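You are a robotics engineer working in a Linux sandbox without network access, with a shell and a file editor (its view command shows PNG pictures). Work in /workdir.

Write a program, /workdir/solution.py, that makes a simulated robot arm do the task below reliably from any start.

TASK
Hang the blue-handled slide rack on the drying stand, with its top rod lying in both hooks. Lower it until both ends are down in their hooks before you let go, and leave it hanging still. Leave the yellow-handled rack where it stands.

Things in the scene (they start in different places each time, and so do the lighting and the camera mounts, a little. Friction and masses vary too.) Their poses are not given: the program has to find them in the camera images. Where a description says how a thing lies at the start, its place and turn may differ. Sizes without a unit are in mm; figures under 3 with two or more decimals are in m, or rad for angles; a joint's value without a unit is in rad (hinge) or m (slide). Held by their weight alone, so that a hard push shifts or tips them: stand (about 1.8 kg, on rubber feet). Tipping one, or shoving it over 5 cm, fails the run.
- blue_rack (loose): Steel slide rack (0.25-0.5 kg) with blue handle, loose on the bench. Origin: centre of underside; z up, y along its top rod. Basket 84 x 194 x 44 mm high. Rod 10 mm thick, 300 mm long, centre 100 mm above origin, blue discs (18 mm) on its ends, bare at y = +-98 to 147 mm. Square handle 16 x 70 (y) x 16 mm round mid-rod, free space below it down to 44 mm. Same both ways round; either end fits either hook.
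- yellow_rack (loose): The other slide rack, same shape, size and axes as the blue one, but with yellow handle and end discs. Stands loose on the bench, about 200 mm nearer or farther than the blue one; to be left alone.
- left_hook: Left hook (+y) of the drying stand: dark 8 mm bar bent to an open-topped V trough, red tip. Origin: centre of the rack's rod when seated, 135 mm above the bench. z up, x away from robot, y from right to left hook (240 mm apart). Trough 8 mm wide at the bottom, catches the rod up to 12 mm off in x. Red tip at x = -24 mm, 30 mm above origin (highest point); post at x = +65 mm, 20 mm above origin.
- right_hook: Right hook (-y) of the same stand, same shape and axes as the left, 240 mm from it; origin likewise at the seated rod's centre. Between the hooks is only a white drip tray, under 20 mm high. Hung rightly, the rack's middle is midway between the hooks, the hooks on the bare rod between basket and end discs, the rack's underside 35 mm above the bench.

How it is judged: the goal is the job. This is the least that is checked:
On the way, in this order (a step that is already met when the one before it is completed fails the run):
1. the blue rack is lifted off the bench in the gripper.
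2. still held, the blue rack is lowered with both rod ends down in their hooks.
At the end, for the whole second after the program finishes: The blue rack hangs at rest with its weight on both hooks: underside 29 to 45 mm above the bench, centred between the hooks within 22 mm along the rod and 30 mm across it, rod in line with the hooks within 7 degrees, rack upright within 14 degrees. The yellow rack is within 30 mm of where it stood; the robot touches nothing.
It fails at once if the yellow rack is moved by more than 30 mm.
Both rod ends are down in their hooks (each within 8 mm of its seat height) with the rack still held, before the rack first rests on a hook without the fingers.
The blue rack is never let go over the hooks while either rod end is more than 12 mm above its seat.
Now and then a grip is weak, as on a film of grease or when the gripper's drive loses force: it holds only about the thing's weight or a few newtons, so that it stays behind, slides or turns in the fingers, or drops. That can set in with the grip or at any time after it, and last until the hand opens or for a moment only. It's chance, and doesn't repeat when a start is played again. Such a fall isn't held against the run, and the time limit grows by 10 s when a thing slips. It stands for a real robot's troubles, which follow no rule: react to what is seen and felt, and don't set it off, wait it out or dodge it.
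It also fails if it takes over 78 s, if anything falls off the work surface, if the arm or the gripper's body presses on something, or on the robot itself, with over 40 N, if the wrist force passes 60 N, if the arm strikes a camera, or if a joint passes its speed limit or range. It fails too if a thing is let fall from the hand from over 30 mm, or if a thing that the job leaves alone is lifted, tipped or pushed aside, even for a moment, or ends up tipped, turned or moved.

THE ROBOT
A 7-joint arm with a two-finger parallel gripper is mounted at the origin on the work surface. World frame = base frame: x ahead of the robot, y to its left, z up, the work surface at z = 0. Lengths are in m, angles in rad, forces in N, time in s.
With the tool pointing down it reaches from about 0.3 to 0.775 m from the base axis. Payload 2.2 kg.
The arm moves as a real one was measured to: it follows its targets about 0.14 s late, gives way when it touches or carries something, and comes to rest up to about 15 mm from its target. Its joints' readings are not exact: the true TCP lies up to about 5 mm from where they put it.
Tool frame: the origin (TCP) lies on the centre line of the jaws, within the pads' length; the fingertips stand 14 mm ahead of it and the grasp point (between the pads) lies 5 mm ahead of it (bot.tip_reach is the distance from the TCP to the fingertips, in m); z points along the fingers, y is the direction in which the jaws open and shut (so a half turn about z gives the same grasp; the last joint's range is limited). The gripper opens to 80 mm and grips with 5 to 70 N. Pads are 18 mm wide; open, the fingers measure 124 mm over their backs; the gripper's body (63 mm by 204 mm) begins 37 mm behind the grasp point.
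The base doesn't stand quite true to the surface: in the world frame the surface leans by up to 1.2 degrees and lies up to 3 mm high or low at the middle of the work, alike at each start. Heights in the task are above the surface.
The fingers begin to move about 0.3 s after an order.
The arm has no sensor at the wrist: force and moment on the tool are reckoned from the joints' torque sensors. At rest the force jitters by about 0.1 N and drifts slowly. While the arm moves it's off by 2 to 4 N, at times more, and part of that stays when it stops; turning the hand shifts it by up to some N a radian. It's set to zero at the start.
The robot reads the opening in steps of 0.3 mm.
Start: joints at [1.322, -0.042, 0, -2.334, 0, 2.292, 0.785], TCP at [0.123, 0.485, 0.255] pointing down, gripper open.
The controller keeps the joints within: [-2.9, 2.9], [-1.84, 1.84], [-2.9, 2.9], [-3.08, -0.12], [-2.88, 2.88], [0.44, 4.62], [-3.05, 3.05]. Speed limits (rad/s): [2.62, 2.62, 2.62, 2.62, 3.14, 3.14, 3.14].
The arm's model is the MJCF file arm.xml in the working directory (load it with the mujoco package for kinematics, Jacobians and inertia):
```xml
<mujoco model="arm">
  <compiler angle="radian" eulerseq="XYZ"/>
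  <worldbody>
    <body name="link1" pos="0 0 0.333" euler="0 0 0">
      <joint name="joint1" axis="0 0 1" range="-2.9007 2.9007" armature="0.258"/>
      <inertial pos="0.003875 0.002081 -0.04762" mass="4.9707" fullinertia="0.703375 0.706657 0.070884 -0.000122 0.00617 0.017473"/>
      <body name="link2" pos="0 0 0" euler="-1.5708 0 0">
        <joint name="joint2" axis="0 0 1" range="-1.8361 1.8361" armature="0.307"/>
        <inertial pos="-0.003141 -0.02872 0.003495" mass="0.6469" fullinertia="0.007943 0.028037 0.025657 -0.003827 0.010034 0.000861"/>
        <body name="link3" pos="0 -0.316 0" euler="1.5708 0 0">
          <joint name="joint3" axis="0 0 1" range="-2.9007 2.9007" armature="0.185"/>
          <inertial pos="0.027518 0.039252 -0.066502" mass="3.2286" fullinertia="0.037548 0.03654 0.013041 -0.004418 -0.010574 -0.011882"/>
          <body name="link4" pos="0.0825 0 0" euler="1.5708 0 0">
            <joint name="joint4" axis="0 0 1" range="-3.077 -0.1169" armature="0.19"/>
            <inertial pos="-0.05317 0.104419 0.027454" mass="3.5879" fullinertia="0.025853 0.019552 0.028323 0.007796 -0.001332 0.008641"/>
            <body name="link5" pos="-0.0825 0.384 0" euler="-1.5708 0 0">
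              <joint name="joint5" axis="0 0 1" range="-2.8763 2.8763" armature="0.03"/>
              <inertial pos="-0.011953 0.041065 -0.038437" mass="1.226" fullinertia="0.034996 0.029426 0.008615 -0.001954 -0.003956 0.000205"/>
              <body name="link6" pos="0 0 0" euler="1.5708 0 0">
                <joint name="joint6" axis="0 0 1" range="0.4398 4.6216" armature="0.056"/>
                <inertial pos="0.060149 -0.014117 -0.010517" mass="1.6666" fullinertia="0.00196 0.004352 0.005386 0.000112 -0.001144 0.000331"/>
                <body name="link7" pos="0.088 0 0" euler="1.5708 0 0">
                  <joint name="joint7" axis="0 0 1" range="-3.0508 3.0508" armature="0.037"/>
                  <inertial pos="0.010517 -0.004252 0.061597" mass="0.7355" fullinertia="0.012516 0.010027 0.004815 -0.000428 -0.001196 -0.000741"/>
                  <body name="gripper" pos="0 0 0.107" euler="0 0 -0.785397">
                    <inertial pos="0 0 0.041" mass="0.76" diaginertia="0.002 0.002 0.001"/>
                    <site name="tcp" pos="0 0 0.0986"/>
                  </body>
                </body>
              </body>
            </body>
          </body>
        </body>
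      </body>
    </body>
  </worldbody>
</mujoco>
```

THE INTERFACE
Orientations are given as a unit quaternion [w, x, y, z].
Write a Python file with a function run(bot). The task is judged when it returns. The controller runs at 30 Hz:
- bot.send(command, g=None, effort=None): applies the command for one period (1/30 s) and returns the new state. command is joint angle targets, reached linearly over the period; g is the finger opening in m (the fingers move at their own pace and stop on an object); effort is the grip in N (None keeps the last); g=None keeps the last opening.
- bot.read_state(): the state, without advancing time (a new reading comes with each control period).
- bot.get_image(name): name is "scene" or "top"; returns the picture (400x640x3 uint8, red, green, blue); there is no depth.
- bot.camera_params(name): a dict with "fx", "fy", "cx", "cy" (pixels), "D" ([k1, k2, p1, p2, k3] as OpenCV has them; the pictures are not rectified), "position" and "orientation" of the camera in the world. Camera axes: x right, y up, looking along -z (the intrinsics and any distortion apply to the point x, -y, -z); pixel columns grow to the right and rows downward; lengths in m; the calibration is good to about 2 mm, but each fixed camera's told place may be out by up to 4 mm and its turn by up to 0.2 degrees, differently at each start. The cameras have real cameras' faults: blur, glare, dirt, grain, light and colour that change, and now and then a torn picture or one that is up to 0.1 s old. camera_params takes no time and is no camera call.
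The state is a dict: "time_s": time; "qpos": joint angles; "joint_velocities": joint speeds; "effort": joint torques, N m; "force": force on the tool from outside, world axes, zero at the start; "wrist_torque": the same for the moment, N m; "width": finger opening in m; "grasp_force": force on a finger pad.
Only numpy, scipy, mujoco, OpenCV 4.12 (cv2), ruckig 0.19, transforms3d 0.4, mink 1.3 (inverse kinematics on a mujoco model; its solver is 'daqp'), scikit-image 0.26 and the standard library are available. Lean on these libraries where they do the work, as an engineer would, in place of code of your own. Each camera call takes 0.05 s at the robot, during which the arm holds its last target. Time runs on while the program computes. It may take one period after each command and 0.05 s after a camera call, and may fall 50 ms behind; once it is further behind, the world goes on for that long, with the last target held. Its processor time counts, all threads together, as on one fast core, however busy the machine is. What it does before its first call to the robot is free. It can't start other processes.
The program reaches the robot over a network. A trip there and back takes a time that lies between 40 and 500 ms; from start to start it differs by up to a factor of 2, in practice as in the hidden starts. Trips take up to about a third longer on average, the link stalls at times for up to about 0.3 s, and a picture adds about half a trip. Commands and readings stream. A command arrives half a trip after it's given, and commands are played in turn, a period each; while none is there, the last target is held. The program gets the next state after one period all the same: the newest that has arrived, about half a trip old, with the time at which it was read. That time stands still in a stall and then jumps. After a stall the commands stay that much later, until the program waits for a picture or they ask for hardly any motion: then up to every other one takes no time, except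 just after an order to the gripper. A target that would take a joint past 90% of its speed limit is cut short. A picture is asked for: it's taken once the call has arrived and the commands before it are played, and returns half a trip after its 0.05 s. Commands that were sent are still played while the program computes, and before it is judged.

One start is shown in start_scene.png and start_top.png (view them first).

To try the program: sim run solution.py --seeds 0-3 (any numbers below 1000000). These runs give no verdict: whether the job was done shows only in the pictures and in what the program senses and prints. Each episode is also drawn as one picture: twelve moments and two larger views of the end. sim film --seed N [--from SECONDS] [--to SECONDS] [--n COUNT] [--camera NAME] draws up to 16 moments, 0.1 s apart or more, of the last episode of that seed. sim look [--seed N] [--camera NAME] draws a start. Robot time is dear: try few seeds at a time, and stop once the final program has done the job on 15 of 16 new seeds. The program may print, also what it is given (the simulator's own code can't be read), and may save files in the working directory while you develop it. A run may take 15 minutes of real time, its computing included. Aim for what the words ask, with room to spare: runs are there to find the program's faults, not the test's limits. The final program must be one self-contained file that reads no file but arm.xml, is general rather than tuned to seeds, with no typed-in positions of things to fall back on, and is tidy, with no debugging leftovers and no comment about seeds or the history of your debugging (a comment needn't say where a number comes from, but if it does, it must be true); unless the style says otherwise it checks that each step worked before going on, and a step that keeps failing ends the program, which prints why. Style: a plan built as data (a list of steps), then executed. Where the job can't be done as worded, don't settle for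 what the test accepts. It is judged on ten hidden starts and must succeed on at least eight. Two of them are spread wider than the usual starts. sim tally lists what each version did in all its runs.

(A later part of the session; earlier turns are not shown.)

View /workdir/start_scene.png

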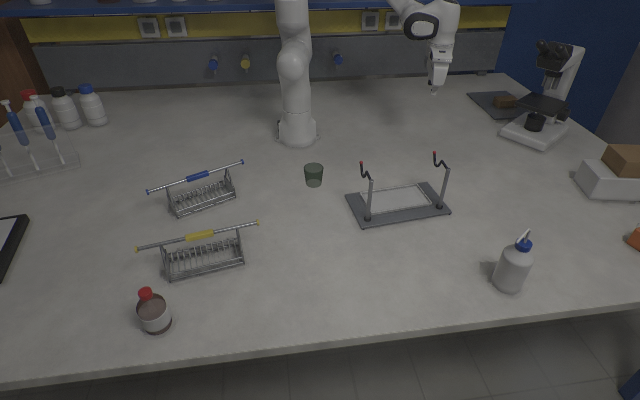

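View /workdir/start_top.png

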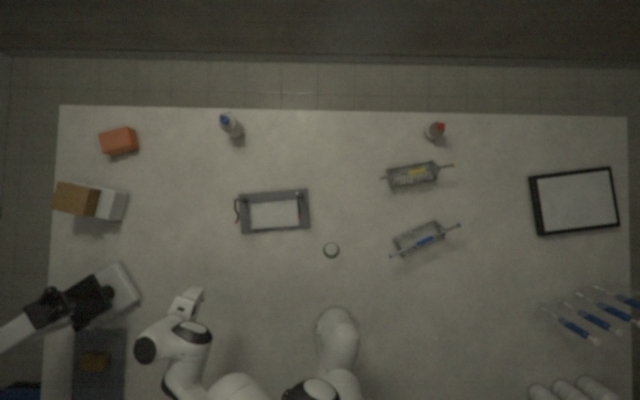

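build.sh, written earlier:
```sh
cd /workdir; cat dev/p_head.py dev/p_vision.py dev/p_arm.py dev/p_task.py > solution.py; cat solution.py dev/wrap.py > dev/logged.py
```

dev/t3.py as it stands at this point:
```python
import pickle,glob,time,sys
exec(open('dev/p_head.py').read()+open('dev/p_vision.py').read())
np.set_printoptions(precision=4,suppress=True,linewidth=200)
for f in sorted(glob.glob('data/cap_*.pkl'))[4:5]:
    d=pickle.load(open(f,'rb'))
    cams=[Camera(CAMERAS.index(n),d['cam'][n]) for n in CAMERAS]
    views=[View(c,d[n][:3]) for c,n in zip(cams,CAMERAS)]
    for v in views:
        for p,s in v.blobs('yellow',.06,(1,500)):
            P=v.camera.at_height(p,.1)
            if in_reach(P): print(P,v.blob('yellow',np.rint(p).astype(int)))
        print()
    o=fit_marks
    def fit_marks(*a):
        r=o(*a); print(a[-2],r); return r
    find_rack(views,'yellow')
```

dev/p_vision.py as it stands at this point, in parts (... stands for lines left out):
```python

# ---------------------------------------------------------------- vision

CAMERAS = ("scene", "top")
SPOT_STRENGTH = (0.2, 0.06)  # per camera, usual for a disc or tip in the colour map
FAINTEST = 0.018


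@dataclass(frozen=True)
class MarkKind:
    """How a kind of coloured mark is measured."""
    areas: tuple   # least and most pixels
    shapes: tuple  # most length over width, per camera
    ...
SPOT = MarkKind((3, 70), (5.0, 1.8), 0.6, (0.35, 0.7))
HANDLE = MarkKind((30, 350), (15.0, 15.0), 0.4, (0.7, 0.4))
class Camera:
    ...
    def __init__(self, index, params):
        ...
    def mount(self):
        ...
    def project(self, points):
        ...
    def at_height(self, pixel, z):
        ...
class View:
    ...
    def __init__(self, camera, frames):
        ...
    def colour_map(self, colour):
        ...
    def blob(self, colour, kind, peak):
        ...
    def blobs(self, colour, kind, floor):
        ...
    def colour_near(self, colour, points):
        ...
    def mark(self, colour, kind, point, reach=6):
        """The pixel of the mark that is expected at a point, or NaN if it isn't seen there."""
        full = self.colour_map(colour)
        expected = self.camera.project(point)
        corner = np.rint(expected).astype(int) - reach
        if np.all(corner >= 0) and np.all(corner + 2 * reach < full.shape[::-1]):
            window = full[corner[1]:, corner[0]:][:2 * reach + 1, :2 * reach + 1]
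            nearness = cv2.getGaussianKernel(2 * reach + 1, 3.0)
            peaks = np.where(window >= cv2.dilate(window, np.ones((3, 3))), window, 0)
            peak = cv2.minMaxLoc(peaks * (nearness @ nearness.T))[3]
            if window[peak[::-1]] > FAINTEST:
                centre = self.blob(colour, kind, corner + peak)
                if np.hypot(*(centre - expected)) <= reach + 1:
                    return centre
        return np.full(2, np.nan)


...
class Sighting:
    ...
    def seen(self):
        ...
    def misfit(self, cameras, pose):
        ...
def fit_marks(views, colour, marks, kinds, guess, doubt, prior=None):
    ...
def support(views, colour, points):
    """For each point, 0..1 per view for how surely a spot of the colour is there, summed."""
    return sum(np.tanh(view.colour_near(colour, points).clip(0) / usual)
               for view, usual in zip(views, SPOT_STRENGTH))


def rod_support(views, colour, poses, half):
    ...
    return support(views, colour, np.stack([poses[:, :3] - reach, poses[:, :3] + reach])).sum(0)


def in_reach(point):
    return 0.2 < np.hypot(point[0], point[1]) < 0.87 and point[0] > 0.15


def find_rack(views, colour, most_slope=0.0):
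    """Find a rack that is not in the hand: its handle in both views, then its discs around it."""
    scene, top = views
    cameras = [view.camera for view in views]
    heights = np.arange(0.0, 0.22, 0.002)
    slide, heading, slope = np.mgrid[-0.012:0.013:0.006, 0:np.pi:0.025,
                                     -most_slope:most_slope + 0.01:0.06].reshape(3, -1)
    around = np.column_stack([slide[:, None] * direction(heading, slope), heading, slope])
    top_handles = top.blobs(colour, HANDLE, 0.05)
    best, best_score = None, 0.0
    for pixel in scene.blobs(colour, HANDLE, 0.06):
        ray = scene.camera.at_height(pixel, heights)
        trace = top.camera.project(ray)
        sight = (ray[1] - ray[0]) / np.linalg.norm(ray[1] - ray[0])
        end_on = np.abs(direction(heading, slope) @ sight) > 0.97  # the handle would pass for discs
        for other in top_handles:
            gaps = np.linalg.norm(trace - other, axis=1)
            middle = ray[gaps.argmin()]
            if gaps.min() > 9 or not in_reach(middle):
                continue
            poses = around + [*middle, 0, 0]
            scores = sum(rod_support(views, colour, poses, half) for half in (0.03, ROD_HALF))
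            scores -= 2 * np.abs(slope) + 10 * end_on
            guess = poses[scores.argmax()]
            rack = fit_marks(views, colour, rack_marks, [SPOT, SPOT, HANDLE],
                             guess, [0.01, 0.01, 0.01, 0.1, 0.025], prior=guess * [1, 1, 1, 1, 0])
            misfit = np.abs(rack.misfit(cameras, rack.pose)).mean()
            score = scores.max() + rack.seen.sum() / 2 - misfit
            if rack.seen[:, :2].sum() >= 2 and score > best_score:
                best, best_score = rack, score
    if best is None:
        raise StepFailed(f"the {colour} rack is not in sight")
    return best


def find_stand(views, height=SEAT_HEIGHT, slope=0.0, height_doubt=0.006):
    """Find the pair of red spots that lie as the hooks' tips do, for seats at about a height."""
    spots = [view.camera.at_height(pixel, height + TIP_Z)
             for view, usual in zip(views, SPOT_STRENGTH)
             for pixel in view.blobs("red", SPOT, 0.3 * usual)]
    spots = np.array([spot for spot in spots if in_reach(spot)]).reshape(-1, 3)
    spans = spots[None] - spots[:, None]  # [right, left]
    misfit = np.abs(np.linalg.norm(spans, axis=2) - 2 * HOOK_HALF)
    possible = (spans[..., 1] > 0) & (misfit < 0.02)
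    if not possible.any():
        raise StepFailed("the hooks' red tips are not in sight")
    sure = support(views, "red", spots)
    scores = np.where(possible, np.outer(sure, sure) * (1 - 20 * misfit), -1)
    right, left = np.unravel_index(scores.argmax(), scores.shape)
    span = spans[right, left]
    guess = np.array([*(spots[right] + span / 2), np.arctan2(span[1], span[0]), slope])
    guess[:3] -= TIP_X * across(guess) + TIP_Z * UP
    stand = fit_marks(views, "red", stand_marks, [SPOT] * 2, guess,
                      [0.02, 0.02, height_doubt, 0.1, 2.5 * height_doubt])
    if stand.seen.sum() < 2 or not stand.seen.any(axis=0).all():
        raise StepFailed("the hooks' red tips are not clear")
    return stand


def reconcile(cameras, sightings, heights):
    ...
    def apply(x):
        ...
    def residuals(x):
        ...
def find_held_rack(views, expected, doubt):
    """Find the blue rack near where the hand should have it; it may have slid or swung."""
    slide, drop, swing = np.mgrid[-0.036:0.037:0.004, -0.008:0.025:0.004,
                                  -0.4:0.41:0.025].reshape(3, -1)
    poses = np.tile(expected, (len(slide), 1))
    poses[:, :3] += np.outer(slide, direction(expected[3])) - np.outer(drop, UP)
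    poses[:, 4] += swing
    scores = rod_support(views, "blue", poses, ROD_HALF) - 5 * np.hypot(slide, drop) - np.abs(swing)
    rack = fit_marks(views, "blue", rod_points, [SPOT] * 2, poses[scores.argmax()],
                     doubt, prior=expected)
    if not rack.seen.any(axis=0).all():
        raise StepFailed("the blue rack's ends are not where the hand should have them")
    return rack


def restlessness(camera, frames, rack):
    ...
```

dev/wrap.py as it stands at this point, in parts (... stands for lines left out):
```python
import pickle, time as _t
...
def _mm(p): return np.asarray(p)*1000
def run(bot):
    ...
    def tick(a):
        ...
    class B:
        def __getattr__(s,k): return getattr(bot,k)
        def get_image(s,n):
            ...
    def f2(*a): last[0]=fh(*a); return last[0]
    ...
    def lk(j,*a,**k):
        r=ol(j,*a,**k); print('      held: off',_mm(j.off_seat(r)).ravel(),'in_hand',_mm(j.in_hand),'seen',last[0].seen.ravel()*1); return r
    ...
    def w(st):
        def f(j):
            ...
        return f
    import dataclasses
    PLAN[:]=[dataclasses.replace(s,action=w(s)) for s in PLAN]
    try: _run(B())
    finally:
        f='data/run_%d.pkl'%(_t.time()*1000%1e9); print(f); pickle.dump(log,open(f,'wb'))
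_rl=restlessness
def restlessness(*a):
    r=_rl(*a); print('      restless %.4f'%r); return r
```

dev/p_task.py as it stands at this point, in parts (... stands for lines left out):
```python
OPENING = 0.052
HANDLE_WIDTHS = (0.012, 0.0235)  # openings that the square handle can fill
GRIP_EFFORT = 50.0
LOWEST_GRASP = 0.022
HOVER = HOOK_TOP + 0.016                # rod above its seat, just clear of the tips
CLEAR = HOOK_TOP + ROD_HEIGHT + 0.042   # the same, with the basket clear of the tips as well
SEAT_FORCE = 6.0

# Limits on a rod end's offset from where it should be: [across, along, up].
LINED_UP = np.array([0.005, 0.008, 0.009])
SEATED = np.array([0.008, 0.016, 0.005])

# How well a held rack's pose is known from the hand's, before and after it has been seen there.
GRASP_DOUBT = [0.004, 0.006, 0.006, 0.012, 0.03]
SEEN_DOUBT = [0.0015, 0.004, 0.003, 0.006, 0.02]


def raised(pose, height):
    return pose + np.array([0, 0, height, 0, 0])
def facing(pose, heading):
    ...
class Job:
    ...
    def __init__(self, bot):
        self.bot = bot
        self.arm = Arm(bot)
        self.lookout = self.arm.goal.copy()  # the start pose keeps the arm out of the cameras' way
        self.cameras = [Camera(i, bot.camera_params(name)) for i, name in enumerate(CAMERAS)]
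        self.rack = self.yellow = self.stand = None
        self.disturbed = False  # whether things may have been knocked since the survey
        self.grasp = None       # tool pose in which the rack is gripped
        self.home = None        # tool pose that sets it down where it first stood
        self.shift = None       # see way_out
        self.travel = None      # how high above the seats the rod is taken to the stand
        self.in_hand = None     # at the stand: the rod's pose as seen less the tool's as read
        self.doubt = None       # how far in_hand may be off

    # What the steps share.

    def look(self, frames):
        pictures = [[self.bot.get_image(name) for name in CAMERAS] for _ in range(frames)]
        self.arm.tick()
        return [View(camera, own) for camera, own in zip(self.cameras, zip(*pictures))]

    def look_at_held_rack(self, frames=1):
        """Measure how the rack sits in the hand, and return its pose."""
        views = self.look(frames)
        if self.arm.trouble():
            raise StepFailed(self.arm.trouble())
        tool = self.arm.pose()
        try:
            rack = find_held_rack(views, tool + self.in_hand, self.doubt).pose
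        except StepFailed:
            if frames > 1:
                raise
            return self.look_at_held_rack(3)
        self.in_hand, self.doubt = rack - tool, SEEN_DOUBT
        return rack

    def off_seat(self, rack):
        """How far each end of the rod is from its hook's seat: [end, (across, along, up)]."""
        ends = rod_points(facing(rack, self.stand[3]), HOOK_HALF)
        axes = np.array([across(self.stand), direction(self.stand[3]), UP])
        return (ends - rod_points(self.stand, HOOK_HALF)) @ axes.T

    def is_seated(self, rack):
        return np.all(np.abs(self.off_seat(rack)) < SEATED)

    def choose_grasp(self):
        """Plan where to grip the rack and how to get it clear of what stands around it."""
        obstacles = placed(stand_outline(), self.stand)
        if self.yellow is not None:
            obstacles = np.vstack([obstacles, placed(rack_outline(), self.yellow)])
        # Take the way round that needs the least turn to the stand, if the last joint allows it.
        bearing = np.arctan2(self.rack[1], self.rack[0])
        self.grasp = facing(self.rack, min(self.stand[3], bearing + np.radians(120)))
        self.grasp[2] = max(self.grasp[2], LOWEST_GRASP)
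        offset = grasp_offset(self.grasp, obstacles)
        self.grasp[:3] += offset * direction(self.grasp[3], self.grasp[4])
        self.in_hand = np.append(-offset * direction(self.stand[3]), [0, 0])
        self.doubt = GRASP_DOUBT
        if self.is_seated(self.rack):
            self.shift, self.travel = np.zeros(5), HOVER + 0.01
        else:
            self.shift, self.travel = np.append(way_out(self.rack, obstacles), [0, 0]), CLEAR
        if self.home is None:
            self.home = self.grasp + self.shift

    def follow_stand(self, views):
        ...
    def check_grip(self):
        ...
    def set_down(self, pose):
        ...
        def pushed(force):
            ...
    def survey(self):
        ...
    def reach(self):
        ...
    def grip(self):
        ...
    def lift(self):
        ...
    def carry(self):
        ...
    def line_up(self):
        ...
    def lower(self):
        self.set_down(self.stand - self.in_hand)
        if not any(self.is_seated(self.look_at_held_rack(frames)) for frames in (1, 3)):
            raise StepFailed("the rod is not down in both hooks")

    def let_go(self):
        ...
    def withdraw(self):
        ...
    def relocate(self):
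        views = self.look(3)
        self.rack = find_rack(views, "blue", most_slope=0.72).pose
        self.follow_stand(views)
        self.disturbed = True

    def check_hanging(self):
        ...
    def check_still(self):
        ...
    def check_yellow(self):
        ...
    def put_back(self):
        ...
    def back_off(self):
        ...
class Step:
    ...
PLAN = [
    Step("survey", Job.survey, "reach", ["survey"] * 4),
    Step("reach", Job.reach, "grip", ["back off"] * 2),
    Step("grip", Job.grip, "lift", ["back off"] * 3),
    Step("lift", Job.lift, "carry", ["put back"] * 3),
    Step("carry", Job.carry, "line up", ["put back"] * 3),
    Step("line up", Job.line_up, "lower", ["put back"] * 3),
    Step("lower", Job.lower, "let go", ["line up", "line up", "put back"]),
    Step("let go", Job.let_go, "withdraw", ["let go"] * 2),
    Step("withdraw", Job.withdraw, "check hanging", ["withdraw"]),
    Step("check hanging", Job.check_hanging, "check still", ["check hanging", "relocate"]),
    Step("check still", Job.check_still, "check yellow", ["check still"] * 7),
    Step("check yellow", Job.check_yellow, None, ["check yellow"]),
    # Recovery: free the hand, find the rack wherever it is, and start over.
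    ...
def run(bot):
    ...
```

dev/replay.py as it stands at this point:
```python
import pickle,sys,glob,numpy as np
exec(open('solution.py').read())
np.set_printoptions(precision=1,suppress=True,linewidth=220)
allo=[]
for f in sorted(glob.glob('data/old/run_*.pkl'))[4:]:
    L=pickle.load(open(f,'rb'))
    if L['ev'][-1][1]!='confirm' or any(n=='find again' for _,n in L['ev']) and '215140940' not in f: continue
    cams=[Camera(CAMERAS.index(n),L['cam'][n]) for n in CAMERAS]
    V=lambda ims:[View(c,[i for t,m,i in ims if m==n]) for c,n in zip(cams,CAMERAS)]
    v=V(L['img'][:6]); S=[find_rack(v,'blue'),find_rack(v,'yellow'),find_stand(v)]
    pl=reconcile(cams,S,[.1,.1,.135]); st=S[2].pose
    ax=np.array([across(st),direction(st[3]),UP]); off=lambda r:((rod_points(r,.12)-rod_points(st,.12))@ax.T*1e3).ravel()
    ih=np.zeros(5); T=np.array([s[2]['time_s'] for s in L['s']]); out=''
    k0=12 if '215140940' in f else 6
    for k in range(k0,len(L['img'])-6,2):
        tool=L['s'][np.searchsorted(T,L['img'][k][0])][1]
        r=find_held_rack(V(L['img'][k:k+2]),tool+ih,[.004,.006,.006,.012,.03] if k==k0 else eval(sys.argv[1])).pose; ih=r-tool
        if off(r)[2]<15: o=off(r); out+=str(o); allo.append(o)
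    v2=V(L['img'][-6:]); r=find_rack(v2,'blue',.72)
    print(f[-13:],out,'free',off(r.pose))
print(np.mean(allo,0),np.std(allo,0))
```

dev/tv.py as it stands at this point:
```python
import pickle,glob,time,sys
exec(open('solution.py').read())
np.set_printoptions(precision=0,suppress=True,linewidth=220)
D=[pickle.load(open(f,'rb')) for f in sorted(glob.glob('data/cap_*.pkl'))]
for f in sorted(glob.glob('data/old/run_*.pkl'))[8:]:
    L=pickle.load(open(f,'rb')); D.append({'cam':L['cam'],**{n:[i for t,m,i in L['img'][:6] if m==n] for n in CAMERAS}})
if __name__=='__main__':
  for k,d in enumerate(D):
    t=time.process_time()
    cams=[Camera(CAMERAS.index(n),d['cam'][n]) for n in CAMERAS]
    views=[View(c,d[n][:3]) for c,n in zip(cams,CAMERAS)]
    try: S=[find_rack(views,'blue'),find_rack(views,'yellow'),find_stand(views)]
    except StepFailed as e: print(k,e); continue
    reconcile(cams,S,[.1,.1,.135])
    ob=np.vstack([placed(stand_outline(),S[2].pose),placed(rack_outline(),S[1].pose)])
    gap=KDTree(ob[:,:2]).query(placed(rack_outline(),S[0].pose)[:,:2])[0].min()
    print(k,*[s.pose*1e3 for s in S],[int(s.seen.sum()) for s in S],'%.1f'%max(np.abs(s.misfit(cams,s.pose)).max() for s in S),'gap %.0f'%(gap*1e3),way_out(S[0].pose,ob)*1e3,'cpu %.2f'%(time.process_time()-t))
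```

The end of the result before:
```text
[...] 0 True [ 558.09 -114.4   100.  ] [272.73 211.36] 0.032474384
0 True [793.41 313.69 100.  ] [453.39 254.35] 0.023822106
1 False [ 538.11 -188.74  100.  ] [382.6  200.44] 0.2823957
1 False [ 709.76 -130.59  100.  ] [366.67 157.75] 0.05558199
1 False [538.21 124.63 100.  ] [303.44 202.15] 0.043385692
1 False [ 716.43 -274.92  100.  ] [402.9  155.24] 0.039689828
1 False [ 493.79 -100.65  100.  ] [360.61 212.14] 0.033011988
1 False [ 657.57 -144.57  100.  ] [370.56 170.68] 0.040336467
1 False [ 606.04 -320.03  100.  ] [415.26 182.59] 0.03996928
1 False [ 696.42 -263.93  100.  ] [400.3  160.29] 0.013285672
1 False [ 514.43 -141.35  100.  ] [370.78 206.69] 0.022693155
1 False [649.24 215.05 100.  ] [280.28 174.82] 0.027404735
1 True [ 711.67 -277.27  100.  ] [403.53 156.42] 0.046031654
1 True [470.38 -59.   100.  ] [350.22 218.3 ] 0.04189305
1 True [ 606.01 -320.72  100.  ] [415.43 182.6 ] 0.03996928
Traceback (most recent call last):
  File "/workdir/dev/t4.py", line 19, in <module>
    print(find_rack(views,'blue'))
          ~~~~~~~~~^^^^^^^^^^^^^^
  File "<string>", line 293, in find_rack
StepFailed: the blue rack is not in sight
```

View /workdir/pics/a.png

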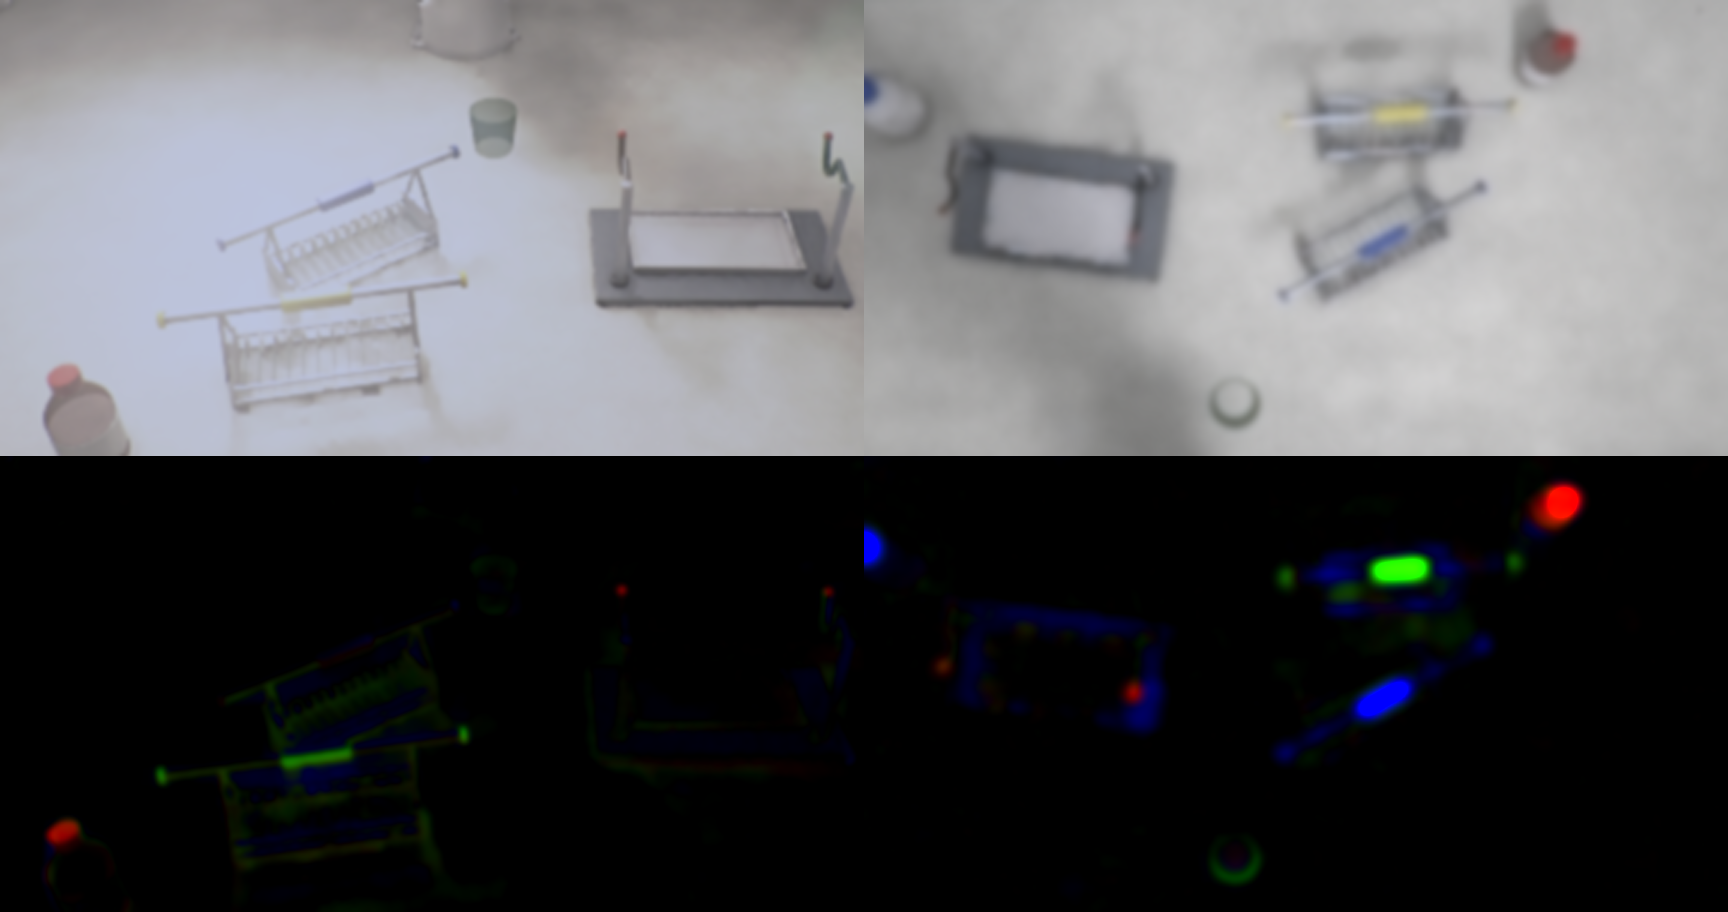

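```bash
cd /workdir; python - <<'E'
s=open('dev/p_vision.py').read()
s=s.replace("FAINTEST = 0.018\n","FAINTEST = (0.06, 0.018)     # per camera, the least that counts as a mark\n").replace("> FAINTEST:","> FAINTEST[self.camera.index]:")
s=s.replace('''             for view, usual in zip(views, SPOT_STRENGTH)
             for pixel in view.blobs("red", SPOT, 0.3 * usual)]''','''             for view, floor in zip(views, FAINTEST)
             for pixel in view.blobs("red", SPOT, floor)]''')
a=s.index('def find_rack');b=s.index('def find_stand')
s=s[:a]+'''def handle_places(views, colour, height):
    """Where a handle may be, and whether both views say so: glare can blind either of them.

    What only one view shows is taken to be at the given height.
    """
    heights = np.arange(0.0, 0.22, 0.002)
    places = []
    for view, other in (views, views[::-1]):
        partners = other.blobs(colour, HANDLE, 0.06)
        for pixel in view.blobs(colour, HANDLE, 0.12):
            ray = view.camera.at_height(pixel, heights)
            trace = other.camera.project(ray)
            gaps = [np.linalg.norm(trace - partner, axis=1) for partner in partners]
            places += [(ray[gap.argmin()], True) for gap in gaps if gap.min() < 9]
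            places.append((view.camera.at_height(pixel, height), False))
    return [(place, paired) for place, paired in places if in_reach(place)]


def find_rack(views, colour, height=ROD_HEIGHT, most_slope=0.0):
    """Find a rack that is not in the hand: its handle, then its discs around it."""
    cameras = [view.camera for view in views]
    best, best_score = None, 0.0
    for middle, paired in handle_places(views, colour, height):
        limit = most_slope if paired else 0.0
        slide, heading, slope = np.mgrid[-0.012:0.013:0.006, 0:np.pi:0.025,
                                         -limit:limit + 0.01:0.06].reshape(3, -1)
        along = direction(heading, slope)
        poses = np.column_stack([middle + slide[:, None] * along, heading, slope])
        sight = (middle - cameras[0].position) / np.linalg.norm(middle - cameras[0].position)
        end_on = np.abs(along @ sight) > 0.97  # the handle would pass for the discs
        scores = sum(rod_support(views, colour, poses, half) for half in (0.03, ROD_HALF))
        scores -= 2 * np.abs(slope) + 10 * end_on
        guess = poses[scores.argmax()]
        rack = fit_marks(views, colour, rack_marks, [SPOT, SPOT, HANDLE], guess,
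                         [0.01, 0.01, 0.01 if paired else 0.004, 0.1, 0.025],
                         prior=guess * [1, 1, 1, 1, 0])
        misfit = np.abs(rack.misfit(cameras, rack.pose)).mean()
        score = scores.max() + rack.seen.sum() / 2 - misfit
        if rack.seen[:, :2].any() and rack.seen.sum() >= 3 and score > best_score:
            best, best_score = rack, score
    if best is None:
        raise StepFailed(f"the {colour} rack is not in sight")
    return best


'''+s[b:]
a=s.index('    rack = fit_marks(views, "blue", rod_points');b=s.index('\ndef restlessness')
s=s[:a]+'''    rack = fit_marks(views, "blue", rod_points, [SPOT] * 2, poses[scores.argmax()], doubt, expected)
    if rack.seen[0].any() and rack.seen.any(axis=0).all():
        return rack.pose
    return None

'''+s[b:]
s=s.replace('''"""Find the blue rack near where the hand should have it; it may have slid or swung."""''','''"""The blue rack's pose near where the hand should have it, or None if it can't be made out.

    It may have slid or swung in the fingers.
    """''')
open('dev/p_vision.py','w').write(s)

s=open('dev/p_task.py').read()
a=s.index('    def look_at_held_rack');b=s.index('    def off_seat')
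s=s[:a]+'''    def look_at_held_rack(self, frames=1):
        """Measure how the rack sits in the hand and return its pose; in glare, go by the hand."""
        views = self.look(frames)
        if self.arm.trouble():
            raise StepFailed(self.arm.trouble())
        tool = self.arm.pose()
        rack = find_held_rack(views, tool + self.in_hand, SEEN_DOUBT if self.seen else GRASP_DOUBT)
        if rack is not None:
            self.in_hand, self.seen = rack - tool, True
        elif frames == 1:
            return self.look_at_held_rack(3)
        else:
            print("The held rack's discs can't be made out; going by the hand's pose.")
        return tool + self.in_hand

'''+s[b:]
s=s.replace('''    def is_seated(self, rack):
        return np.all(np.abs(self.off_seat(rack)) < SEATED)''','''    def is_seated(self, rack, limits=SEATED):
        return np.all(np.abs(self.off_seat(rack)) < limits)''')
s=s.replace("SEATED = np.array([0.008, 0.016, 0.005])\n","SEATED = np.array([0.008, 0.016, 0.005])\nSEATED_BY_TOUCH = np.array([0.009, 0.016, 0.007])  # allows for the error of the joints' readings\n")
s=s.replace("        self.doubt = GRASP_DOUBT\n","        self.seen = False\n").replace("        self.doubt = None       # how far in_hand may be off\n","        self.seen = False       # whether in_hand has been measured for this grip\n")
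s=s.replace('''        if not any(self.is_seated(self.look_at_held_rack(frames)) for frames in (1, 3)):''','''        limits = SEATED if self.seen else SEATED_BY_TOUCH
        if not any(self.is_seated(self.look_at_held_rack(frames), limits) for frames in (1, 3)):''')
s=s.replace('''        self.rack = find_rack(views, "blue", most_slope=0.72).pose
''','''        self.rack = find_rack(views, "blue", most_slope=0.72).pose
        if np.all(np.abs(self.off_seat(self.rack)[:, :2]) < 0.06):  # there the hooks hold it up
            self.rack = find_rack(views, "blue", self.stand[2], most_slope=0.72).pose
''')
open('dev/p_task.py','w').write(s)
s=open('dev/wrap.py').read().replace(",'seen',last[0].seen.ravel()*1",",'seen',last[0] is not None");open('dev/wrap.py','w').write(s)
E
sed -i "s/.pose; ih=r-tool/; ih=r-tool/; s/find_rack(v2,'blue',.72)/find_rack(v2,'blue',st[2],.72)/" dev/replay.py
sed -i "s/^for k,d in enumerate(D):/def veil(ims,c):\n    yy,xx=np.mgrid[:400,:640]; g=np.exp(-((xx-c[0])**2+(yy-c[1])**2)\/2\/70**2)[...,None]\n    return [np.minimum(i+g*[110,120,150],[170,178,200]).astype(np.uint8) for i in ims]\n&/" dev/t5.py
cat >> dev/t5.py <<'E'
bad=0
for k,d in enumerate(D):
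    ims=[d[n_][:3] for n_ in CAMERAS]; S0,c0=solve(d,ims,0)
    for cam in (0,1):
      for th in (0,2):
        im=list(ims); im[cam]=veil(ims[cam],c0[cam].project(S0[th].pose[:3]))
        try:
            cams=[Camera(i,d['cam'][n]) for i,n in enumerate(CAMERAS)]; v=[View(c,i) for c,i in zip(cams,im)]
            S=[find_rack(v,'blue'),find_stand(v)]; H=[.1,.135]
            with suppress(StepFailed): S.append(find_rack(v,'yellow')); H.append(.1)
            reconcile(cams,S,H)
        except StepFailed as e: print('veil',k,cam,th,e); bad+=1; continue
        e=[max(np.abs(a.pose-b.pose)[:3].max(),.12*abs(half_turn(a.pose[3]-b.pose[3])))*1e3 for a,b in zip(S,S0[::2])]
        if max(e)>6: print('veil',k,cam,th,np.array(e),[s.seen.sum(1) for s in S]); bad+=1
print(bad,4*len(D))
E
sh dev/build.sh; python dev/t5.py; python dev/replay.py SEEN_DOUBT | tail -14; python dev/tv.py | sed -n '27p;13p';python dev/tv.py | awk '{print $NF}' | sort | tail -2
```

```text
3 2 the hooks' red tips are not in sight
[array([ 575., -304.,  102., 2618.,    1.]), array([ 387., -308.,  101., 1399.,    7.]), array([ 469.,  372.,  141., 1575.,    8.])] [np.int64(6), np.int64(6), np.int64(4)] [array([ 2.,  2., -2.,  1., -2., -2.]), array([-2., -2.,  0., -2.,  2.,  1.])] [np.float64(2.27739164874935), np.float64(1.3069618884423206), np.float64(0.4616407280425961)]
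18 1 [3. 4. 6.] [4, 6, 4]
29 2 the hooks' red tips are not in sight
3 160
veil 3 1 0 [11.  3.] [array([3, 0]), array([2, 2]), array([3, 1])]
veil 7 0 0 the blue rack is not in sight
veil 12 1 0 [22.  9.] [array([3, 0]), array([2, 2]), array([3, 1])]
veil 14 0 0 the blue rack is not in sight
veil 26 1 0 the blue rack is not in sight
veil 26 1 2 the blue rack is not in sight
veil 33 1 0 [9. 3.] [array([3, 0]), array([2, 2]), array([3, 1])]
veil 35 0 0 the blue rack is not in sight
8 160
214923101.pkl [-0.1 -0.2 -0.1  0.3 -0.2  0.4] free [-0.5 -0.2  0.   0.  -0.2  0.2]
214924034.pkl [-0.5 -1.8  0.8 -1.  -1.8  1.5] free [-1.4 -1.9  2.  -0.4 -1.9  2.6]
214924162.pkl [ 1.2  0.4 -0.2  2.3  0.4  2.5] free [ 0.2  0.7 -0.4  0.9  0.7  2.4]
214924622.pkl [-0.1 -0.1  0.8 -0.3 -0.1  0.3] free [-0.7 -0.3  0.9 -0.1 -0.3  1. ]
215040811.pkl [-2.3 -0.5  0.4  1.2 -0.5  1.3] free [-2.7  0.   0.2  0.4  0.   0.6]
215041930.pkl [-1.4 -1.6  0.4 -0.8 -1.6  0.5] free [-2.  -1.2 -0.2 -0.6 -1.2  0.7]
215042020.pkl [-0.1 -0.9 -0.8  0.4 -0.9  0.5] free [-1.7 -0.5 -1.3 -0.6 -0.5  0.8]
215043247.pkl [-0.3 -1.1 -0.2  0.2 -1.1  0.7] free [-2.1 -0.9 -1.3  0.5 -1.   0.7]
215065213.pkl [-0.3  0.4  1.   0.8  0.4  1.7] free [-0.9  0.8  0.4  1.2  0.8  0.8]
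215065390.pkl [-0.9 -1.1 -0.2 -0.7 -1.  -1. ] free [-0.5 -0.9  0.3 -1.6 -0.9 -1. ]
215066296.pkl [ 0.6 -0.4  1.6  0.4 -0.4  0.2] free [-2.4 -0.6 -0.1 -0.  -0.6 -0.4]
215066540.pkl [ 2.1 -2.6  4.   0.1 -2.6  1.8] free [-1.8 -2.8  0.8 -1.5 -2.8 -0.2]
215140940.pkl [-1.1  1.3 -1.7 -1.2  1.3 -1.1][-2.4 -1.  -0.6 -2.  -1.   0.3] free [-0.7 -0.7  1.2 -1.5 -0.7  0.4]
[-0.4 -0.6  0.4 -0.  -0.6  0.7] [1.2 1.  1.3 1.1 1.  1. ]
12 [ 575. -304.  102. 2618.    1.] [ 387. -308.  101. 1399.    7.] [ 469.  372.  141. 1575.    8.] [6, 6, 4] 2.3 gap 2 [0. 0. 0.] cpu 0.32
26 [ 540. -193.   99. 2048.    7.] [ 712. -221.   99. 1618.    8.] [ 595.  246.  138. 1407.    8.] [3, 6, 4] 2.1 gap 50 [0. 0. 0.] cpu 0.22
0.38
0.40
```

```bash
cd /workdir; sed -i 's/if rack.seen\[:, :2\].any() and rack.seen.sum() >= 3 and score > best_score:/if rack.seen[:, 2].any() and score > best_score:/; s/    best, best_score = None, 0.0/    best, best_score = None, 2.2  # about what a clear handle scores on its own/' dev/p_vision.py; sh dev/build.sh; python dev/t5.py | cut -c1-120
cat dev/logged.py - > dev/veil.py <<'E'
_look=Job.look
def _l(j,frames):
    v=_look(j,frames)
    if j.stand is not None: v[0].maps['blue']=np.zeros((400,640),np.float32)
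    return v
Job.look=_l
E
sim run dev/veil.py --seeds 21 > data/v.txt & sim run dev/logged.py --seeds 203 | cut -c1-150; wait; cut -c1-150 data/v.txt
```

```text
3 2 the hooks' red tips are not in sight
[array([ 575., -304.,  102., 2618.,    1.]), array([ 387., -308.,  101., 1399.,    7.]), array([ 469.,  372.,  141., 157
18 1 [3. 4. 6.] [4, 6, 4]
29 2 the hooks' red tips are not in sight
3 160
veil 3 1 0 [11.  3.] [array([3, 0]), array([2, 2]), array([3, 1])]
veil 12 1 0 [22.  9.] [array([3, 0]), array([2, 2]), array([3, 1])]
veil 26 1 0 the blue rack is not in sight
veil 33 1 0 [9. 3.] [array([3, 0]), array([2, 2]), array([3, 1])]
veil 35 0 0 the blue rack is not in sight
5 160
seed 203: ran (34.07 s, 0.53 s of it while the program computed)
  peaks (forces smoothed over 0.04 s; joint_speed as a share of its limit): {'wrist_N': 5.55, 'joint_speed': 0.44}
  printed:
      2.0 survey     err [-0. -0. -0.  0. -0.] F [-0.  -0.  -0.2] w 80.6 g 0.0
          rack [ 540.3 -192.6   99.1 2048.1    7.4] yel [ 711.7 -220.5   98.9 1618.3    7.8] stand [ 594.9  246.1  137.6 1406.7    7.9]
      6.3 reach      err [ 0.4 -2.7 23.3 13.3  5.2] F [-0.4  0.7 -0.9] w 52.0 g 0.0
      9.3 grip       err [ 1.4 -0.1 -0.1 -2.7  0.7] F [-0.5 -1.1 -0.4] w 15.4 g 50.0
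     10.6 lift       err [  2.7  -0.4 -30.5  -2.9  -5. ] F [-0.3 -0.2 -3.4] w 15.4 g 50.0
          held: off [ -4.2  -1.  163.1  -7.7  -1.  161.9] in_hand [-2.3  2.5  0.9 -5.1  0. ] seen True
     13.9 carry      err [ -3.8  -2.6 -10.4  19.5  -5. ] F [-1.6 -0.6 -4. ] w 15.4 g 50.0
          held: off [ 0.2  1.2 43.7  1.8  1.2 43.6] in_hand [-3.1  2.5 -0.5 -7.4 -5.9] seen True
     18.4 line up    err [ 2.   1.  -0.9 -4.5  5.5] F [-1.4  1.6 -4.6] w 15.4 g 50.0
          held: off [-2.6 -0.7 -0.6 -2.1 -0.6 -1.8] in_hand [ -3.9   3.2  -0.6 -10.1 -10.8] seen True
     23.7 lower      err [-1.6 -0.9 14.9  0.6 -0.2] F [-2.2 -0.2 -0.3] w 15.4 g 50.0
     24.7 let go     err [-0.6 -0.6 15.2  1.3  2.4] F [-1.6 -0.3 -0.8] w 51.3 g 0.0
     28.1 withdraw   err [  0.8   3.2  -4.9   9.4 -19. ] F [-0.9  0.  -0.6] w 52.0 g 0.0
     30.2 check hanging err [  0.8   3.2  -4.9   9.4 -19. ] F [-1.   0.3 -0.4] w 52.0 g 0.0
          rack [ 593.6  245.   138.3 1405.2    1.6] off [-1.3 -1.3  1.4 -0.9 -1.3 -0.1]
          restless 0.0038
          restless 0.0021
     31.9 check still err [  0.8   3.2  -4.9   9.4 -19. ] F [-1.2  0.7 -0.1] w 52.0 g 0.0
     32.6 check yellow err [  0.8   3.2  -4.9   9.4 -19. ] F [-1.3  0.7 -0.1] w 52.0 g 0.0
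    32.6 s: the blue rack hangs still in both hooks; its ends are [[-1, -1, 1], [-1, -1, 0]] mm off their seats (across, along, up).
    data/run_216918702.pkl
seed 203 drawn, picture: /workdir/pics/film_65_203.png
1 run
seed 21: ran (38.32 s, 0.33 s of it while the program computed)
  peaks (forces smoothed over 0.04 s; joint_speed as a share of its limit): {'wrist_N': 5.66, 'joint_speed': 0.37}
  printed:
      1.8 survey     err [-0.  0. -0.  0.  0.] F [ 0.1 -0.   0. ] w 80.6 g 0.0
          rack [ 506.7 -180.9  101.4 1742.3    6. ] yel [ 678.  -218.3  102.  1840.3    6.7] stand [ 565.8  169.9  138.9 1324.5    6.9]
      6.1 reach      err [ 4.8 -0.7 11.3  3.3 -0. ] F [0.4 1.  1. ] w 52.0 g 0.0
      8.9 grip       err [-1.2  1.4  0.1  3.3 -0.1] F [0.5 1.8 0.6] w 15.4 g 50.0
     10.2 lift       err [  2.5   0.2 -27.7   3.1  -4.4] F [ 0.8  1.8 -1.8] w 15.4 g 50.0
    The held rack's discs can't be made out; going by the hand's pose.
          held: off [ -1.2  -3.1 162.1  -6.   -3.1 161. ] in_hand [-0. -0. -0.  0.  0.] seen False
          held: off [ -1.2  -3.1 162.1  -6.   -3.1 161. ] in_hand [-0. -0. -0.  0.  0.] seen False
     15.1 carry      err [ -4.3  -2.1 -10.5  19.9  -4.6] F [ 1.8  1.2 -3.5] w 15.4 g 50.0
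    The held rack's discs can't be made out; going by the hand's pose.
          held: off [ 0.7  1.2 43.1  2.3  1.2 44.2] in_hand [-0. -0. -0.  0.  0.] seen False
          held: off [ 0.7  1.2 43.1  2.3  1.2 44.2] in_hand [-0. -0. -0.  0.  0.] seen False
     21.3 line up    err [ 1.7  0.8 -2.4 -7.   4.6] F [ 0.9 -0.3 -3.5] w 15.4 g 50.0
    The held rack's discs can't be made out; going by the hand's pose.
          held: off [-0.1 -0.1 -0.3 -0.4 -0.1  0.2] in_hand [-0. -0. -0.  0.  0.] seen False
          held: off [-0.1 -0.1 -0.3 -0.4 -0.1  0.2] in_hand [-0. -0. -0.  0.  0.] seen False
     28.5 lower      err [-0.3  0.  16.   1.4  1.9] F [-0.8 -0.8  1.2] w 15.4 g 50.0
     29.4 let go     err [ 0.   0.1 13.9  1.4  2.6] F [1.5 0.  0.4] w 51.3 g 0.0
     32.9 withdraw   err [  1.    3.3  -5.   10.6 -19.3] F [0.8 0.6 1.3] w 52.0 g 0.0
     34.8 check hanging err [  1.    3.3  -5.   10.5 -19.3] F [0.7 0.8 1. ] w 52.0 g 0.0
          rack [ 564.7  169.7  138.1 1325.6   -9.5] off [-0.8 -0.4  1.2 -1.1 -0.5 -2.8]
          restless 0.0030
          restless 0.0033
     36.2 check still err [  1.    3.3  -5.   10.5 -19.3] F [0.5 0.8 1.1] w 52.0 g 0.0
     36.8 check yellow err [  1.    3.3  -5.   10.5 -19.3] F [0.5 1.  1.3] w 52.0 g 0.0
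    36.8 s: the blue rack hangs still in both hooks; its ends are [[-1, 0, 1], [-1, 0, -3]] mm off their seats (across, along, up).
    data/run_216925840.pkl
seed 21 drawn, picture: /workdir/pics/film_64_21.png
1 run
```

```bash
cd /workdir; sim run solution.py --seeds 300-307 | grep -v "printed:\|drawn"
```

```text
seed 300: ran (35.75 s, 0.55 s of it while the program computed)
  peaks (forces smoothed over 0.04 s; joint_speed as a share of its limit): {'wrist_N': 5.35, 'joint_speed': 0.49}
    34.2 s: the blue rack hangs still in both hooks; its ends are [[-2, -1, -1], [0, -1, 0]] mm off their seats (across, along, up).
seed 301: ran (31.99 s, 0.54 s of it while the program computed)
  peaks (forces smoothed over 0.04 s; joint_speed as a share of its limit): {'wrist_N': 5.17, 'joint_speed': 0.48}
    30.5 s: the blue rack hangs still in both hooks; its ends are [[-2, -1, -1], [1, -1, 2]] mm off their seats (across, along, up).
seed 302: ran (38.19 s, 0.58 s of it while the program computed)
  peaks (forces smoothed over 0.04 s; joint_speed as a share of its limit): {'wrist_N': 6.17, 'joint_speed': 0.39}
    36.6 s: the blue rack hangs still in both hooks; its ends are [[-3, 2, -1], [-2, 2, -1]] mm off their seats (across, along, up).
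seed 303: ran (36.77 s, 0.57 s of it while the program computed)
  peaks (forces smoothed over 0.04 s; joint_speed as a share of its limit): {'wrist_N': 5.53, 'joint_speed': 0.36}
    35.2 s: the blue rack hangs still in both hooks; its ends are [[-1, -1, 1], [1, -1, 2]] mm off their seats (across, along, up).
seed 304: ran (32.11 s, 0.59 s of it while the program computed)
  peaks (forces smoothed over 0.04 s; joint_speed as a share of its limit): {'wrist_N': 5.78, 'joint_speed': 0.48}
    30.6 s: the blue rack hangs still in both hooks; its ends are [[-1, 0, -1], [0, 0, 0]] mm off their seats (across, along, up).
seed 305: ran (33.77 s, 0.56 s of it while the program computed)
  peaks (forces smoothed over 0.04 s; joint_speed as a share of its limit): {'wrist_N': 6.5, 'joint_speed': 0.38}
    32.3 s: the blue rack hangs still in both hooks; its ends are [[-2, -1, 0], [0, -1, 2]] mm off their seats (across, along, up).
seed 306: ran (49.03 s, 0.72 s of it while the program computed)
  peaks (forces smoothed over 0.04 s; joint_speed as a share of its limit): {'wrist_N': 4.85, 'joint_speed': 0.5}
    10.6 s: 'lift' failed: the rack has slipped out of the fingers.
    47.6 s: the blue rack hangs still in both hooks; its ends are [[0, -2, 1], [0, -2, 2]] mm off their seats (across, along, up).
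seed 307: ran (35.38 s, 0.61 s of it while the program computed)
  peaks (forces smoothed over 0.04 s; joint_speed as a share of its limit): {'wrist_N': 5.45, 'joint_speed': 0.49}
    33.8 s: the blue rack hangs still in both hooks; its ends are [[-2, 1, 1], [1, 1, 2]] mm off their seats (across, along, up).
8 run
```

```bash
cd /workdir; sim run solution.py --seeds 308-315 | grep -v "printed:\|drawn"; python - <<'E'
import glob,cv2,numpy as np,os
ims=[]
for s in range(300,316):
    f=max(glob.glob(f'pics/film_*_{s}.png'),key=os.path.getmtime); ims.append(cv2.resize(cv2.imread(f)[790:1040,660:1110],None,fx=1,fy=1))
cv2.imwrite('pics/a.png',np.vstack([np.hstack(ims[i:i+4]) for i in range(0,16,4)]))
E
sim tally | tail -8
```

View /workdir/pics/a.png

```text
seed 308: ran (34.93 s, 0.49 s of it while the program computed)
  peaks (forces smoothed over 0.04 s; joint_speed as a share of its limit): {'wrist_N': 5.71, 'joint_speed': 0.38}
    33.4 s: the blue rack hangs still in both hooks; its ends are [[-2, -1, -1], [-1, -1, 1]] mm off their seats (across, along, up).
seed 309: ran (33.0 s, 0.51 s of it while the program computed)
  peaks (forces smoothed over 0.04 s; joint_speed as a share of its limit): {'wrist_N': 6.63, 'joint_speed': 0.39}
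    31.5 s: the blue rack hangs still in both hooks; its ends are [[0, 0, 1], [0, 0, 1]] mm off their seats (across, along, up).
seed 310: ran (35.18 s, 0.62 s of it while the program computed)
  peaks (forces smoothed over 0.04 s; joint_speed as a share of its limit): {'wrist_N': 4.81, 'joint_speed': 0.42}
    33.6 s: the blue rack hangs still in both hooks; its ends are [[-2, 0, -1], [0, 0, 1]] mm off their seats (across, along, up).
seed 311: ran (31.7 s, 0.61 s of it while the program computed)
  peaks (forces smoothed over 0.04 s; joint_speed as a share of its limit): {'wrist_N': 5.28, 'joint_speed': 0.44}
    30.2 s: the blue rack hangs still in both hooks; its ends are [[0, 0, 0], [0, 0, 2]] mm off their seats (across, along, up).
seed 312: ran (47.8 s, 0.79 s of it while the program computed)
  peaks (forces smoothed over 0.04 s; joint_speed as a share of its limit): {'wrist_N': 6.12, 'joint_speed': 0.44}
    10.3 s: 'lift' failed: the rack has slipped out of the fingers.
    46.3 s: the blue rack hangs still in both hooks; its ends are [[-2, 0, 0], [-1, 0, -1]] mm off their seats (across, along, up).
seed 313: ran (32.22 s, 0.63 s of it while the program computed)
  peaks (forces smoothed over 0.04 s; joint_speed as a share of its limit): {'wrist_N': 6.67, 'joint_speed': 0.47}
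    30.8 s: the blue rack hangs still in both hooks; its ends are [[-2, 0, -1], [-1, 0, -1]] mm off their seats (across, along, up).
seed 314: ran (30.47 s, 0.57 s of it while the program computed)
  peaks (forces smoothed over 0.04 s; joint_speed as a share of its limit): {'wrist_N': 5.11, 'joint_speed': 0.5}
    29.0 s: the blue rack hangs still in both hooks; its ends are [[-3, 2, 0], [0, 2, 2]] mm off their seats (across, along, up).
seed 315: ran (33.99 s, 0.66 s of it while the program computed)
  peaks (forces smoothed over 0.04 s; joint_speed as a share of its limit): {'wrist_N': 6.0, 'joint_speed': 0.48}
    32.5 s: the blue rack hangs still in both hooks; its ends are [[-2, 3, -1], [0, 3, 2]] mm off their seats (across, along, up).
8 run
version 15, dev/inj_17.py: 1 runs, on seeds 17; peak wrist force 16 N, highest fall 160 mm, largest shift of a thing to be left alone 0 mm
version 16, dev/inj_20.py: 1 runs, on seeds 20; peak wrist force 6 N, highest fall 0 mm, largest shift of a thing to be left alone 0 mm
version 17, dev/inj_17.py: 1 runs, on seeds 17; peak wrist force 17 N, highest fall 146 mm, largest shift of a thing to be left alone 0 mm
version 18, dev/inj_19.py: 1 runs, on seeds 19; peak wrist force 8 N, highest fall 0 mm, largest shift of a thing to be left alone 0 mm
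version 19, solution.py: 8 runs, on seeds 200-207; peak wrist force 7 N, highest fall 0 mm, largest shift of a thing to be left alone 0 mm
version 20, dev/logged.py: 1 runs, on seeds 203; peak wrist force 6 N, highest fall 0 mm, largest shift of a thing to be left alone 0 mm
version 21, dev/veil.py: 1 runs, on seeds 21; peak wrist force 6 N, highest fall 0 mm, largest shift of a thing to be left alone 0 mm
version 22, solution.py as it stands: 16 runs, on seeds 300-315; peak wrist force 7 N, highest fall 0 mm, largest shift of a thing to be left alone 0 mm
```

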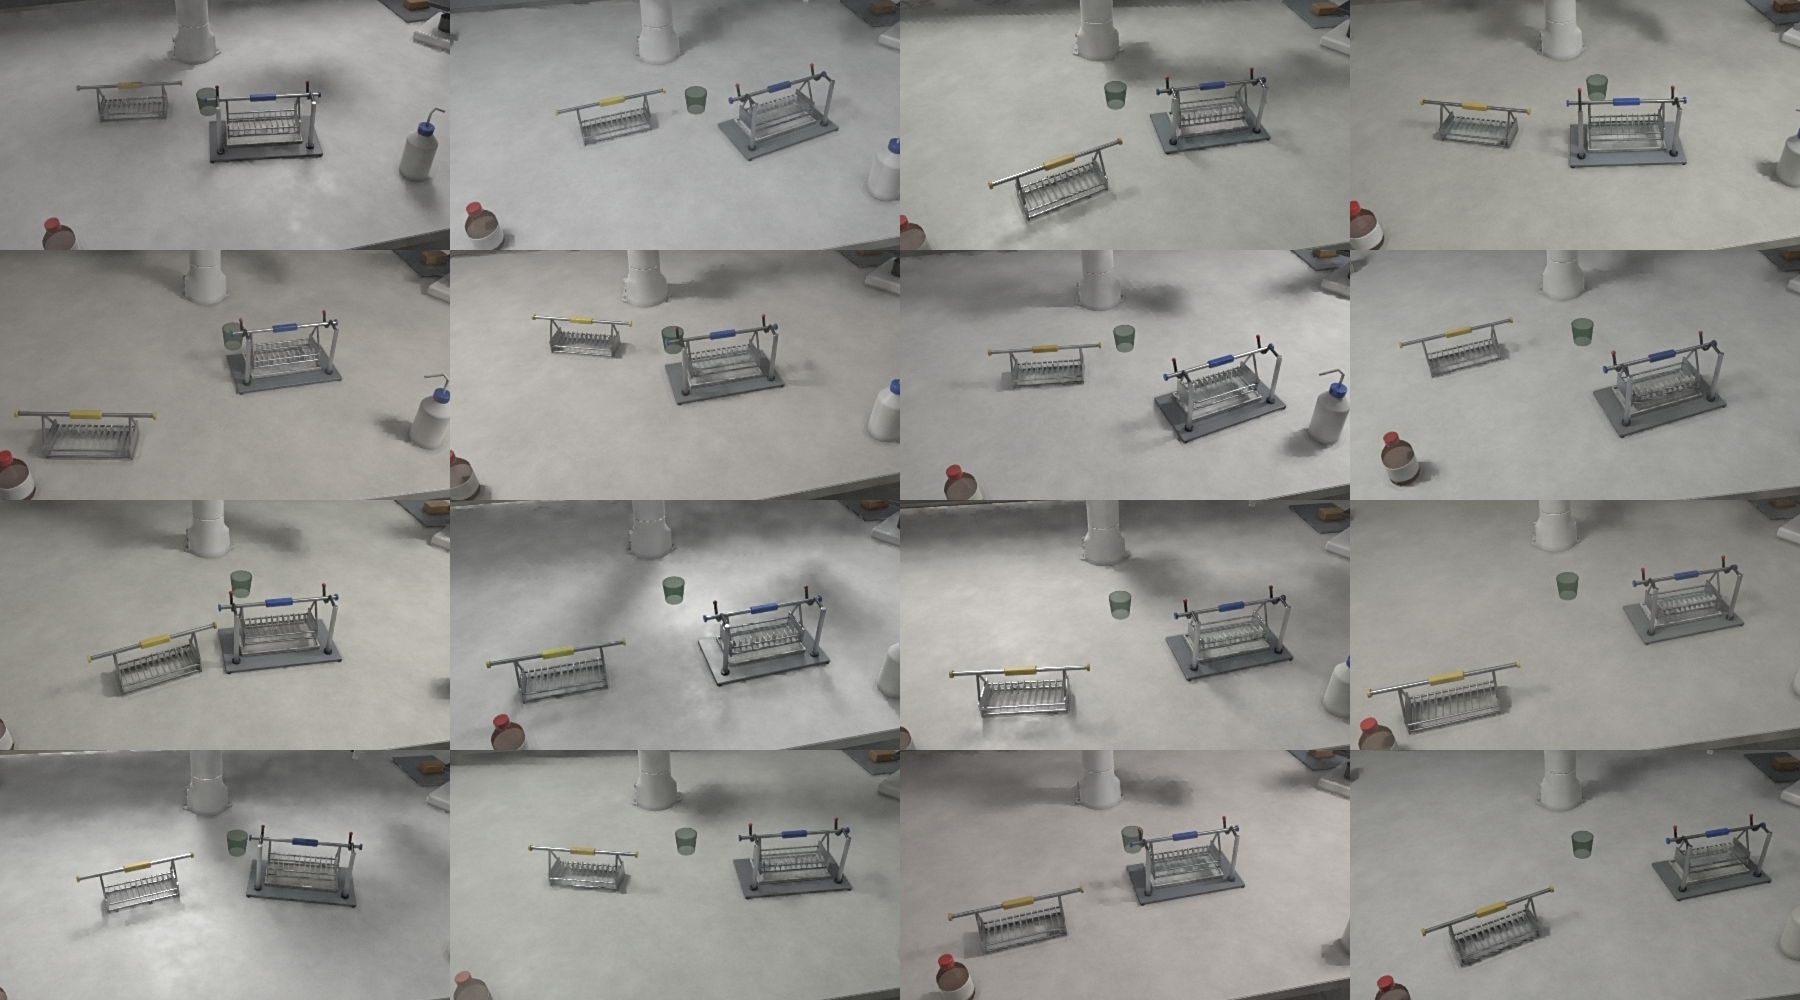

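```bash
cd /workdir; sim tally | cut -c1-190; grep -n -i "seed\|debug\|pickle\|open(" solution.py; wc -l solution.py
```

```text
versions 1-10: 27 runs
version 11, dev/inj_16.py: 1 runs, on seeds 16; peak wrist force 10 N, highest fall 53 mm, largest shift of a thing to be left alone 0 mm
version 12, dev/cap.py: 21 runs, on seeds 100-119,203; peak wrist force 0 N, highest fall 0 mm, largest shift of a thing to be left alone 0 mm
version 13, dev/inj_16.py: 1 runs, on seeds 16; peak wrist force 6 N, highest fall 49 mm, largest shift of a thing to be left alone 0 mm
version 14, dev/inj_18.py: 1 runs, on seeds 18; peak wrist force 7 N, highest fall 143 mm, largest shift of a thing to be left alone 0 mm
version 15, dev/inj_17.py: 1 runs, on seeds 17; peak wrist force 16 N, highest fall 160 mm, largest shift of a thing to be left alone 0 mm
version 16, dev/inj_20.py: 1 runs, on seeds 20; peak wrist force 6 N, highest fall 0 mm, largest shift of a thing to be left alone 0 mm
version 17, dev/inj_17.py: 1 runs, on seeds 17; peak wrist force 17 N, highest fall 146 mm, largest shift of a thing to be left alone 0 mm
version 18, dev/inj_19.py: 1 runs, on seeds 19; peak wrist force 8 N, highest fall 0 mm, largest shift of a thing to be left alone 0 mm
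version 19, solution.py: 8 runs, on seeds 200-207; peak wrist force 7 N, highest fall 0 mm, largest shift of a thing to be left alone 0 mm
version 20, dev/logged.py: 1 runs, on seeds 203; peak wrist force 6 N, highest fall 0 mm, largest shift of a thing to be left alone 0 mm
version 21, dev/veil.py: 1 runs, on seeds 21; peak wrist force 6 N, highest fall 0 mm, largest shift of a thing to be left alone 0 mm
version 22, solution.py as it stands: 16 runs, on seeds 300-315; peak wrist force 7 N, highest fall 0 mm, largest shift of a thing to be left alone 0 mm
607:    def open(self, width):
800:        self.arm.open(OPENING)
900 solution.py
```

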